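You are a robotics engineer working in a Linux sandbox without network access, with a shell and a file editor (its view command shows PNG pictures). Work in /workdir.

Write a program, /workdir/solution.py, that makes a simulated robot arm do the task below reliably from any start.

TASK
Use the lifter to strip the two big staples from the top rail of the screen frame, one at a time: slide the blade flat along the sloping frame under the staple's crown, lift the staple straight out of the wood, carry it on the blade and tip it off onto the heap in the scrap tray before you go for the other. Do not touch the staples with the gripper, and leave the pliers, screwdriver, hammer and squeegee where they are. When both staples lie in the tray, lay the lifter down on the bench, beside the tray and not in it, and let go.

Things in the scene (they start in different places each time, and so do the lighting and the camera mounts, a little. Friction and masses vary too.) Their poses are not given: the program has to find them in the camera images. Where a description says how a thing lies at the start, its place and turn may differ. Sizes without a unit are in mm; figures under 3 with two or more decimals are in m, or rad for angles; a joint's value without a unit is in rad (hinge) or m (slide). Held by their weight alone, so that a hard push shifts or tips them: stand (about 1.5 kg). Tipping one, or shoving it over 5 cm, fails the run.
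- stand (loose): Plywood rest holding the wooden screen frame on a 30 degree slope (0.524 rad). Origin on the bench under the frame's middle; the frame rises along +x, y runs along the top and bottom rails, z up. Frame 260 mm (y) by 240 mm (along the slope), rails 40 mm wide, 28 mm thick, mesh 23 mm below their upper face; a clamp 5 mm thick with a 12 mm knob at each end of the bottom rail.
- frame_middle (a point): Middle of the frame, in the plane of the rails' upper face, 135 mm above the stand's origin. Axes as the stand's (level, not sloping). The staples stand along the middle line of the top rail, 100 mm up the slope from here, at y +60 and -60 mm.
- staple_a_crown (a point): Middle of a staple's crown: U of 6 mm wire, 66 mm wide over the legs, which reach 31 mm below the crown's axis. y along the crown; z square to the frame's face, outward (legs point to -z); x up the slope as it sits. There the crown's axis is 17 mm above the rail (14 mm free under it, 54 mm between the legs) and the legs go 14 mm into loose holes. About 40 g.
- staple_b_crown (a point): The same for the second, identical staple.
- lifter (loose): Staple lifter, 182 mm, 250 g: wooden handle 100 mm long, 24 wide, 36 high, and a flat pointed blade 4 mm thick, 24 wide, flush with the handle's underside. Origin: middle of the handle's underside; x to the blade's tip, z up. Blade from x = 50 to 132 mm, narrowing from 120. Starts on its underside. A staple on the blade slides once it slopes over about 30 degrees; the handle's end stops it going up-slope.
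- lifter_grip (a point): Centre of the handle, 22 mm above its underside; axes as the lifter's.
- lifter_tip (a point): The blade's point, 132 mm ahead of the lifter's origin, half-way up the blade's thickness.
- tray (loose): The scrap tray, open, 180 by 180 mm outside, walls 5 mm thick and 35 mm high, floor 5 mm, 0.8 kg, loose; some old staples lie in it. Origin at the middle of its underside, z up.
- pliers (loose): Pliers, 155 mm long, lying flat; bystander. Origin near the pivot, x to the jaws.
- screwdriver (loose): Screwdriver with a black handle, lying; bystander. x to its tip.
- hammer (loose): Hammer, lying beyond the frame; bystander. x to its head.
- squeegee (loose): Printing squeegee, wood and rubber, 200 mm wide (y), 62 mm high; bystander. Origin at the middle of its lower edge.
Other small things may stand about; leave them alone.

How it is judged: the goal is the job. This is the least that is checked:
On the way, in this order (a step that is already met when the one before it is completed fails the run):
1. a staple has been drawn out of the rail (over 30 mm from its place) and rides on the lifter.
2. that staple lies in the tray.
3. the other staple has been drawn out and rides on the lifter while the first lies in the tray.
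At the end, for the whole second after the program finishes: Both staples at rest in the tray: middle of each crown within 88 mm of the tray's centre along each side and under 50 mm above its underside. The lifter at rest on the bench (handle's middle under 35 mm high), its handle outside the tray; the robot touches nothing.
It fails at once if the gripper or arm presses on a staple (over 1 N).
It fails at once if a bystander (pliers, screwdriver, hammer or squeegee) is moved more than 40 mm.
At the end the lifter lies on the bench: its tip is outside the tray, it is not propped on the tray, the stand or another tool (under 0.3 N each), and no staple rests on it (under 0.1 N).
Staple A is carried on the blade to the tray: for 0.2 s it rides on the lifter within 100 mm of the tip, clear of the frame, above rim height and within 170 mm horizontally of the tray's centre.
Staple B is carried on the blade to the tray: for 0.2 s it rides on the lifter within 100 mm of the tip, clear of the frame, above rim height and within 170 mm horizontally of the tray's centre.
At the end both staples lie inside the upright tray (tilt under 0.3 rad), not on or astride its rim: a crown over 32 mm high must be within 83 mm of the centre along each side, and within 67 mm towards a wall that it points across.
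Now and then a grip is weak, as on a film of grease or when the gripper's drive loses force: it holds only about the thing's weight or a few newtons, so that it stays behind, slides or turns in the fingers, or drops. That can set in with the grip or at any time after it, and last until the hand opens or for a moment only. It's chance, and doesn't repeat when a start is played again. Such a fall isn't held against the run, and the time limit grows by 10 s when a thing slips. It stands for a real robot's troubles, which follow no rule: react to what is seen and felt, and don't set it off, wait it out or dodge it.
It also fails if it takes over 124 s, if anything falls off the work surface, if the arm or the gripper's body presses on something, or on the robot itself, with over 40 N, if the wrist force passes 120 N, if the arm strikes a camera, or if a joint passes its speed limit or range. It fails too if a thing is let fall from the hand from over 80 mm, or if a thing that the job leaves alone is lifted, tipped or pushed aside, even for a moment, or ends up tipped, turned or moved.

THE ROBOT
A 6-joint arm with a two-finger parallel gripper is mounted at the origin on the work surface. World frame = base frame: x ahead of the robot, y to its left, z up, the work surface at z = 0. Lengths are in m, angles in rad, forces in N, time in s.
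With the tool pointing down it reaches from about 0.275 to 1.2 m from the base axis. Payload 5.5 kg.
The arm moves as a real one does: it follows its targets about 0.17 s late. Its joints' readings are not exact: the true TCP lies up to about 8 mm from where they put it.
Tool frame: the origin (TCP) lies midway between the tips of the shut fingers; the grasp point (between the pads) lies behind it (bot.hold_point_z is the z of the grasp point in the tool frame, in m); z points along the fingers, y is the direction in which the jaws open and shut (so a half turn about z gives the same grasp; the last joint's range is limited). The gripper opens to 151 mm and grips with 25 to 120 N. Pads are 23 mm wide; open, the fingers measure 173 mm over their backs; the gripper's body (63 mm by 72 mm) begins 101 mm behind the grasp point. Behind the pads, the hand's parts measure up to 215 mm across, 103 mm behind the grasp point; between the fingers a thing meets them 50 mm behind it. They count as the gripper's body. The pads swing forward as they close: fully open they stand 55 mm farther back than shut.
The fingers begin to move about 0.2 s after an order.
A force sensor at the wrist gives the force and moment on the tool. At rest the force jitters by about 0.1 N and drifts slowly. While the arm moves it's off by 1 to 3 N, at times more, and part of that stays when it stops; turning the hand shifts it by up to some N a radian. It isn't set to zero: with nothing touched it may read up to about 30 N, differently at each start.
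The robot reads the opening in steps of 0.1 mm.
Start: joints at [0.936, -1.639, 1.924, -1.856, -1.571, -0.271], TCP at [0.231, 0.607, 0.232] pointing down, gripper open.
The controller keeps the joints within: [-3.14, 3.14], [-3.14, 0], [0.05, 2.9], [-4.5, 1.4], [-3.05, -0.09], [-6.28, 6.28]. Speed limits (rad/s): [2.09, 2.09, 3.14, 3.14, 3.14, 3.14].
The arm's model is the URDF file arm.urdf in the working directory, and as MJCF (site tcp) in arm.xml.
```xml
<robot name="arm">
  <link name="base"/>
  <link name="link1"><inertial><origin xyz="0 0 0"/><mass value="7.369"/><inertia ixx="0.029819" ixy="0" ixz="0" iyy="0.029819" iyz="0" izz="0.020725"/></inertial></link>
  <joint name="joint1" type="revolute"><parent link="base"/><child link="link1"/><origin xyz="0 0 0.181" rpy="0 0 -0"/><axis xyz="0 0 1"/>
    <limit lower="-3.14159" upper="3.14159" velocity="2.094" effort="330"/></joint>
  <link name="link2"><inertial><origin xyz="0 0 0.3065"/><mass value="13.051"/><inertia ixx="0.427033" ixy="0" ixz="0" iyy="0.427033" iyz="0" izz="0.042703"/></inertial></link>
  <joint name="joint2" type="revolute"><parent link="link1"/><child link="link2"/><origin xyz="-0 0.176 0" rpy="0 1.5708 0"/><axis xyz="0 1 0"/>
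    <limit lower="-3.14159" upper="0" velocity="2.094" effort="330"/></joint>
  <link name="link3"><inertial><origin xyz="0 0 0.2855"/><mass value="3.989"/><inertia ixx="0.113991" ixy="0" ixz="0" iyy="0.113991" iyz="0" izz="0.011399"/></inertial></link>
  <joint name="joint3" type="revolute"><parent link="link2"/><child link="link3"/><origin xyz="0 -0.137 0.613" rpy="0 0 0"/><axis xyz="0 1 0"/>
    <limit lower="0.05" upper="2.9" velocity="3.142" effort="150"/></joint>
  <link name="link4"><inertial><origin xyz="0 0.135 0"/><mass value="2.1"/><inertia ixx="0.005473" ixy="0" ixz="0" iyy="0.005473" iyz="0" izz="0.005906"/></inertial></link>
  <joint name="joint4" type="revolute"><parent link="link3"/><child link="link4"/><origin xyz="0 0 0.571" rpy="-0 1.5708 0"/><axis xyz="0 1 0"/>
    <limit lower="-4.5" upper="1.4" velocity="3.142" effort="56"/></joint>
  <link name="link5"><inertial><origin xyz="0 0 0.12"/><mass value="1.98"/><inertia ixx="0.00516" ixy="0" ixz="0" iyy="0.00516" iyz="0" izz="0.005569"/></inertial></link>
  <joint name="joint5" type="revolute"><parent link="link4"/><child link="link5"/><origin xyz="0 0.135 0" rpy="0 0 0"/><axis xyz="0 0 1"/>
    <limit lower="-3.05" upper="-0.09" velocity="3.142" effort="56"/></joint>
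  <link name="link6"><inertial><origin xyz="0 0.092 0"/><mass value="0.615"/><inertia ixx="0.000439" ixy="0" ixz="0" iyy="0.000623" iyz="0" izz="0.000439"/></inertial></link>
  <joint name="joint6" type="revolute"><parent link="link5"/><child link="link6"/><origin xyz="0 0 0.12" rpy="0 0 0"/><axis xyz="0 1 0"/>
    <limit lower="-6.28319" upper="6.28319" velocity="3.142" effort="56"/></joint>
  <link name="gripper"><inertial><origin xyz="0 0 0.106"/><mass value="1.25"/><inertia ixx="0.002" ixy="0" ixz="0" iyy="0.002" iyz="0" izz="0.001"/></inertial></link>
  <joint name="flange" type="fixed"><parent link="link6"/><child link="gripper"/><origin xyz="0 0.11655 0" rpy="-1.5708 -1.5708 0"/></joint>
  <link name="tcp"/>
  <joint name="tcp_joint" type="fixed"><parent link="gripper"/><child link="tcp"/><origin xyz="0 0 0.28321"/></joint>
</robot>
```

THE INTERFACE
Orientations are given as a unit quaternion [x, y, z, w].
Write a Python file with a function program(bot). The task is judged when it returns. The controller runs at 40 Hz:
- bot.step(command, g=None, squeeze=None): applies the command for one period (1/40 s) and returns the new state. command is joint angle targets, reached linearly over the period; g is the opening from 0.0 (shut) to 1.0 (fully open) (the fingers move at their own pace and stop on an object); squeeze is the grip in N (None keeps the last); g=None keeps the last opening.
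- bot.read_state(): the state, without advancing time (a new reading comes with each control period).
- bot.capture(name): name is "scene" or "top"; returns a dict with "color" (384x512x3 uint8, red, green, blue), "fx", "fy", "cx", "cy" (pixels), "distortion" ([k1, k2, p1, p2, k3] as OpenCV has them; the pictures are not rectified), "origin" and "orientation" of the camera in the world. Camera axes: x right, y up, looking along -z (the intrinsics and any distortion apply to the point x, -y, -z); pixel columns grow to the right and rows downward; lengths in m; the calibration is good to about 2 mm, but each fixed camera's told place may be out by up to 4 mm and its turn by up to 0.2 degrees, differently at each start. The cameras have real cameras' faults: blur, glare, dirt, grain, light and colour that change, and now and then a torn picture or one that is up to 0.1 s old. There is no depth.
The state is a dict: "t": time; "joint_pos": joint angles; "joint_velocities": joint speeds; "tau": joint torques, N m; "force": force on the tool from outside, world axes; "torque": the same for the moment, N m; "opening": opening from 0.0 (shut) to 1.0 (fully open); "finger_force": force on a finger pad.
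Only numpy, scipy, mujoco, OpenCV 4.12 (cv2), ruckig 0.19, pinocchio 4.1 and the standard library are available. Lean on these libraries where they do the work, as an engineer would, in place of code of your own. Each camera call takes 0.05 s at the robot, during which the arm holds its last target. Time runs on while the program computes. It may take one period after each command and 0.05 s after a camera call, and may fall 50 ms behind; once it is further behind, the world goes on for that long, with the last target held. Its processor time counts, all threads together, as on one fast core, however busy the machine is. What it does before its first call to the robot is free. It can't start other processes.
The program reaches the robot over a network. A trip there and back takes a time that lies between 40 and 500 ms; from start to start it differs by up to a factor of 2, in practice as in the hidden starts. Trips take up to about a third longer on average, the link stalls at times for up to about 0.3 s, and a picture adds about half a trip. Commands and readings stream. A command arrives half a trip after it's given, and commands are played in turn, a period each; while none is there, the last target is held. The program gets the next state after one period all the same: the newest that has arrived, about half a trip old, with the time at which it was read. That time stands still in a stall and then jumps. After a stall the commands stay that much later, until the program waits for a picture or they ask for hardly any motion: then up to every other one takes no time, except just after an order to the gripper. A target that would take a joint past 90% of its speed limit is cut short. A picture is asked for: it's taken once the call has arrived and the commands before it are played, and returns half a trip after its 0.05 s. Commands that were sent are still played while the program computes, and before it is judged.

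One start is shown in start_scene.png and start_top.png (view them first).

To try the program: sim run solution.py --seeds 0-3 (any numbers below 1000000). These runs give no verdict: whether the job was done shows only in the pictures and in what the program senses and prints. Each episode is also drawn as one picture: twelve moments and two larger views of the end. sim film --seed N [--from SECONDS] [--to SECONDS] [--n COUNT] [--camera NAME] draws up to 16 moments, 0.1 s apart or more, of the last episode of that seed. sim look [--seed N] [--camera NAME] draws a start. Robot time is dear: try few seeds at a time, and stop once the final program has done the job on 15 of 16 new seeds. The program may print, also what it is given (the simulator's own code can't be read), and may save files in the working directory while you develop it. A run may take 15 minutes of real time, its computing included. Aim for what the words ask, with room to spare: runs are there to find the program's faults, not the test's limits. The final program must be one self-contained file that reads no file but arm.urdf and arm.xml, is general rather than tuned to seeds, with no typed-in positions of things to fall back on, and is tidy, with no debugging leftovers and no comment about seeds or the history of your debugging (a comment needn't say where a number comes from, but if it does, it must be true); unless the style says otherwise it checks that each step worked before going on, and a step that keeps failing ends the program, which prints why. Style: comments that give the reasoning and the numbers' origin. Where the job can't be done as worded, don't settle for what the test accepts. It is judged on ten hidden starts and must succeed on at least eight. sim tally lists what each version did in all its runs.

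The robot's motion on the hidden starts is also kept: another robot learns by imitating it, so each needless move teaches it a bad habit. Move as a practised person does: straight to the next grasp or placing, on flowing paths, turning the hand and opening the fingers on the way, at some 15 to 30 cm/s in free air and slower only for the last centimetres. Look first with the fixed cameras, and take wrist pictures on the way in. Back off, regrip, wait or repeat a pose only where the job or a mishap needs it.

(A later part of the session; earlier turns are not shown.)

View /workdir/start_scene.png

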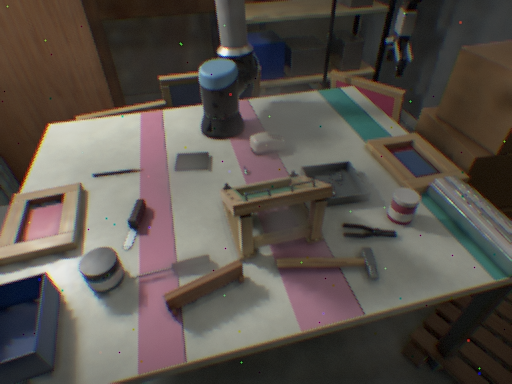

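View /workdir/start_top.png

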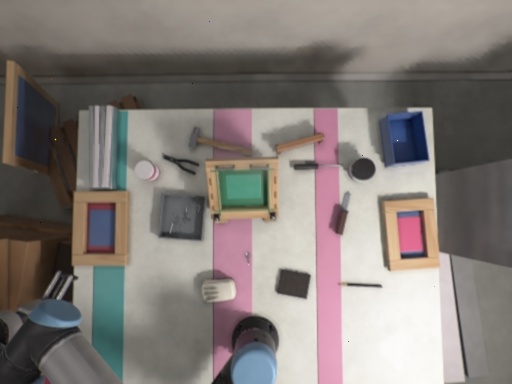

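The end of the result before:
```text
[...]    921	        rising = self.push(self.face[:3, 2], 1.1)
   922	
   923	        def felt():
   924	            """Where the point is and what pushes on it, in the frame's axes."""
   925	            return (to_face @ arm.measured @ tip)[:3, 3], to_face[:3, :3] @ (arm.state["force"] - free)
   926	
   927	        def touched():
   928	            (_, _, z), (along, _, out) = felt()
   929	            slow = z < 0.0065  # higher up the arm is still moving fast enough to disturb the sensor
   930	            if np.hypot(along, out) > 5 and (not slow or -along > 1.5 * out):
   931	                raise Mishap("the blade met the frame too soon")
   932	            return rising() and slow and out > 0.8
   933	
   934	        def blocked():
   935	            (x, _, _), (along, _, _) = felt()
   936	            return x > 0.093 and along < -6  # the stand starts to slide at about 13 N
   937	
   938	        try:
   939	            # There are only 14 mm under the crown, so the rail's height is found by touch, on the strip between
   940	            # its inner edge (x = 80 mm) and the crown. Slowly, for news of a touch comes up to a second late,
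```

```bash
cd /workdir && cat -n solution.py | sed -n '938,$p'; awk 'length>120{print FILENAME": "NR": "length}' solution.py
```

```text
   938	        try:
   939	            # There are only 14 mm under the crown, so the rail's height is found by touch, on the strip between
   940	            # its inner edge (x = 80 mm) and the crown. Slowly, for news of a touch comes up to a second late,
   941	            # and at first no deeper than the cameras' doubt.
   942	            legs = [(self.on_face(0.081, y, 0.012), 0.08), (self.on_face(0.089, y, 0.005), 0.03),
   943	                    (self.on_face(0.086, y, -0.004), 0.007)]
   944	            if (arm.move(tip, legs, touched) and arm.finish(0.5, touched)
   945	                    and arm.move(tip, [(self.on_face(0.086, y, -0.008), 0.007)], touched) and arm.finish(0.6, touched)):
   946	                raise Mishap("the blade gives way or finds no rail")
   947	            arm.halt()
   948	            # 2 mm up from there it skims the wood without dragging the stand along. It levels out as it goes,
   949	            # and stops 50 mm past the crown, which leaves the handle 29 mm short of it.
   950	            z = felt()[0][2] + 0.002
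   951	            legs = [(self.on_face(0.088, y, z), 0.03), (self.on_face(0.1, y, z, 0.02), 0.04),
   952	                    (self.on_face(0.15, y, z, 0.02), 0.06)]
   953	            if not arm.move(tip, legs, blocked):
   954	                raise Mishap("the blade is blocked")
   955	        except Mishap:
   956	            arm.guard = None
   957	            arm.halt()
   958	            z = (to_face @ arm.goal @ tip)[2, 3]
   959	            arm.move(tip, [(self.on_face(0.065, y, z + 0.004), 0.08)])  # out from under the crown
   960	            raise
   961	        return z
   962	
   963	    def draw_out(self, y, tip, z):
   964	        """Lift square to the frame, along the staple's legs. True if the staple came along."""
   965	        self.committed = True
   966	        # The legs are out after 22 mm: 8 of play under the crown and 14 in the holes.
   967	        self.arm.move(tip, [(self.on_face(0.15, y, z + 0.03, 0.02), 0.06), (self.on_face(0.15, y, z + 0.055, 0.02), 0.12)])
   968	        self.arm.finish()
   969	        side = self.view("scene")
   970	        left = np.mean(staple_in_rail(side, self.face, y) / np.maximum(self.standing[y], 0.03))
   971	        # An empty rail keeps up to about half of its staple's marks. In doubt the blade has a say:
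   972	        # loaded it scores about 0.5, bare about 0.3.
   973	        if left > 0.5:
   974	            riding = staple_on_blade([self.view("top"), side], self.arm.goal @ tip @ np.linalg.inv(TIP))
   975	            self.committed = left - 0.7 < 2 * (riding - 0.4)
   976	        return self.committed
   977	
   978	    def tip_off(self):
   979	        """Carry the staple to the tray, point up so that it stays on, and let it slide off just above the heap."""
   980	        arm, tip = self.arm, self.held @ TIP
   981	        self.committed = True
   982	
   983	        def over_tray(x, z, pitch):
   984	            return flat(self.tray) @ pose((x, 0, z), pitch=pitch)
   985	        # The staple's legs hang 25 mm below the blade and must clear the frame and the 35 mm rim.
   986	        arm.move(self.held, self.route(arm.goal @ self.held, over_tray(-0.025, 0.105, -0.05) @ np.linalg.inv(TIP), 0.07))
   987	        # It leaves the blade with some speed, so the point stops short of the tray's middle.
   988	        arm.move(tip, [(over_tray(-0.035, 0.052, 0.45), 0.15), (over_tray(-0.035, 0.047, TIP_OFF), 0.15)])
   989	        arm.finish(0.25)
   990	        arm.move(tip, [(over_tray(-0.025, 0.11, 0.55), 0.2)])
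   991	        self.committed = False
   992	
   993	    def heap_grew(self, views):
   994	        return heap_change(self.heap, views, self.tray) > 0.025  # a new staple gives 0.035 to 0.13
   995	
   996	    def delivered(self, views):
   997	        """Check that the staple last drawn out is in the tray. False if it still seems to be on the blade."""
   998	        if self.heap is None:
   999	            return True
  1000	        if not self.heap_grew(views):
  1001	            if staple_on_blade(views, self.arm.goal @ self.held) > 0.45:
  1002	                return False
  1003	            self.missing += 1
  1004	        self.heap = None
  1005	        return True
  1006	
  1007	    def strip(self, y):
  1008	        """One try at the staple at y. Returns what went wrong, if anything."""
  1009	        views = self.hover(y)
  1010	        if not self.delivered(views):
  1011	            self.tip_off()
  1012	            return "a staple stayed on the blade"
  1013	        tip = self.aim(views)
  1014	        z = self.slide_under(y, tip)
  1015	        if not self.draw_out(y, tip, z):
  1016	            return "the staple stayed in the rail"
  1017	        self.staples.remove(y)
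  1018	        self.heap = views
  1019	        self.tip_off()
  1020	
  1021	    def lay_down(self):
  1022	        """One try at laying the lifter beside the tray. Returns what went wrong, if anything."""
  1023	        arm = self.arm
  1024	        arm.move(self.held, self.route(arm.goal @ self.held, raised(self.rest, 0.1)) + [(raised(self.rest, 0.035), 0.18)])
  1025	        arm.finish()
  1026	        if self.heap is not None and not self.delivered(self.look()):
  1027	            arm.move(self.held, [(raised(self.rest, 0.11), 0.2)])
  1028	            self.tip_off()
  1029	            return "a staple stayed on the blade"
  1030	        self.set_down(self.rest)
  1031	        arm.move(self.held, [(raised(self.rest, 0.1), 0.2)])
  1032	        arm.finish()
  1033	
  1034	    def lies_well(self, lifter):
  1035	        """Whether a fallen lifter is already flat on the bench near the tray, and clear of it and of the stand."""
  1036	        outline = apply(lifter, lattice(np.linspace(-0.05, 0.132, 8), [0], [0.01]))
  1037	        return (outline[:, 2].max() < 0.035 and 0.025 < gap(outline, flat(self.tray), *TRAY_HALF).min() < 0.15
  1038	                and gap(outline, flat(self.stand), *STAND_HALF).min() > 0.03)
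  1039	
  1040	    def run(self):
  1041	        self.begin()
  1042	        lifter, setbacks = self.home, 0
  1043	        while True:
  1044	            try:
  1045	                if not self.holding:
  1046	                    self.pick(lifter)
  1047	                last = not self.staples
  1048	                trouble = self.lay_down() if last else self.strip(self.staples[0])
  1049	                if last and not trouble:
  1050	                    return
  1051	            except Mishap as mishap:
  1052	                trouble = mishap
  1053	            if trouble:
  1054	                setbacks += 1
  1055	                print(f"{self.arm.state['t']:.1f} s: {trouble}")
  1056	                if setbacks > 4:  # more would not fit in the time allowed
  1057	                    self.give_up(trouble)
  1058	            if isinstance(trouble, Mishap):
  1059	                lifter = self.recover()
  1060	                if not self.staples and self.lies_well(lifter):
  1061	                    return
  1062	
  1063	    def recover(self):
  1064	        """Get the lifter out of the hand if it is still there, and find where it lies."""
  1065	        self.arm.guard, self.committed = None, False
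  1066	        return self.look_again(self.park() if self.holding else (self.arm.measured @ self.held)[:3, 3])
  1067	
  1068	    def give_up(self, trouble):
  1069	        self.arm.guard = None
  1070	        if self.holding:
  1071	            self.park()
  1072	            self.arm.move(self.held, [(raised(self.arm.goal @ self.held, 0.1), 0.2)])
  1073	        self.arm.finish()
  1074	        raise Failure(f"too many setbacks, the last being that {trouble}")
  1075	
  1076	
  1077	def program(bot):
  1078	    job = Job(bot)
  1079	    try:
  1080	        job.run()
  1081	    except Failure as failure:
  1082	        print("Stopped:", failure)
  1083	        return
  1084	    if job.missing or job.heap is not None:
  1085	        print("The rail is stripped and the lifter laid down, but not every staple was seen to arrive in the tray.")
  1086	    else:
  1087	        print("Both staples are in the tray and the lifter lies beside it.")
solution.py: 345: 121
solution.py: 358: 125
solution.py: 875: 122
solution.py: 967: 123
solution.py: 986: 121
solution.py: 1024: 122
```

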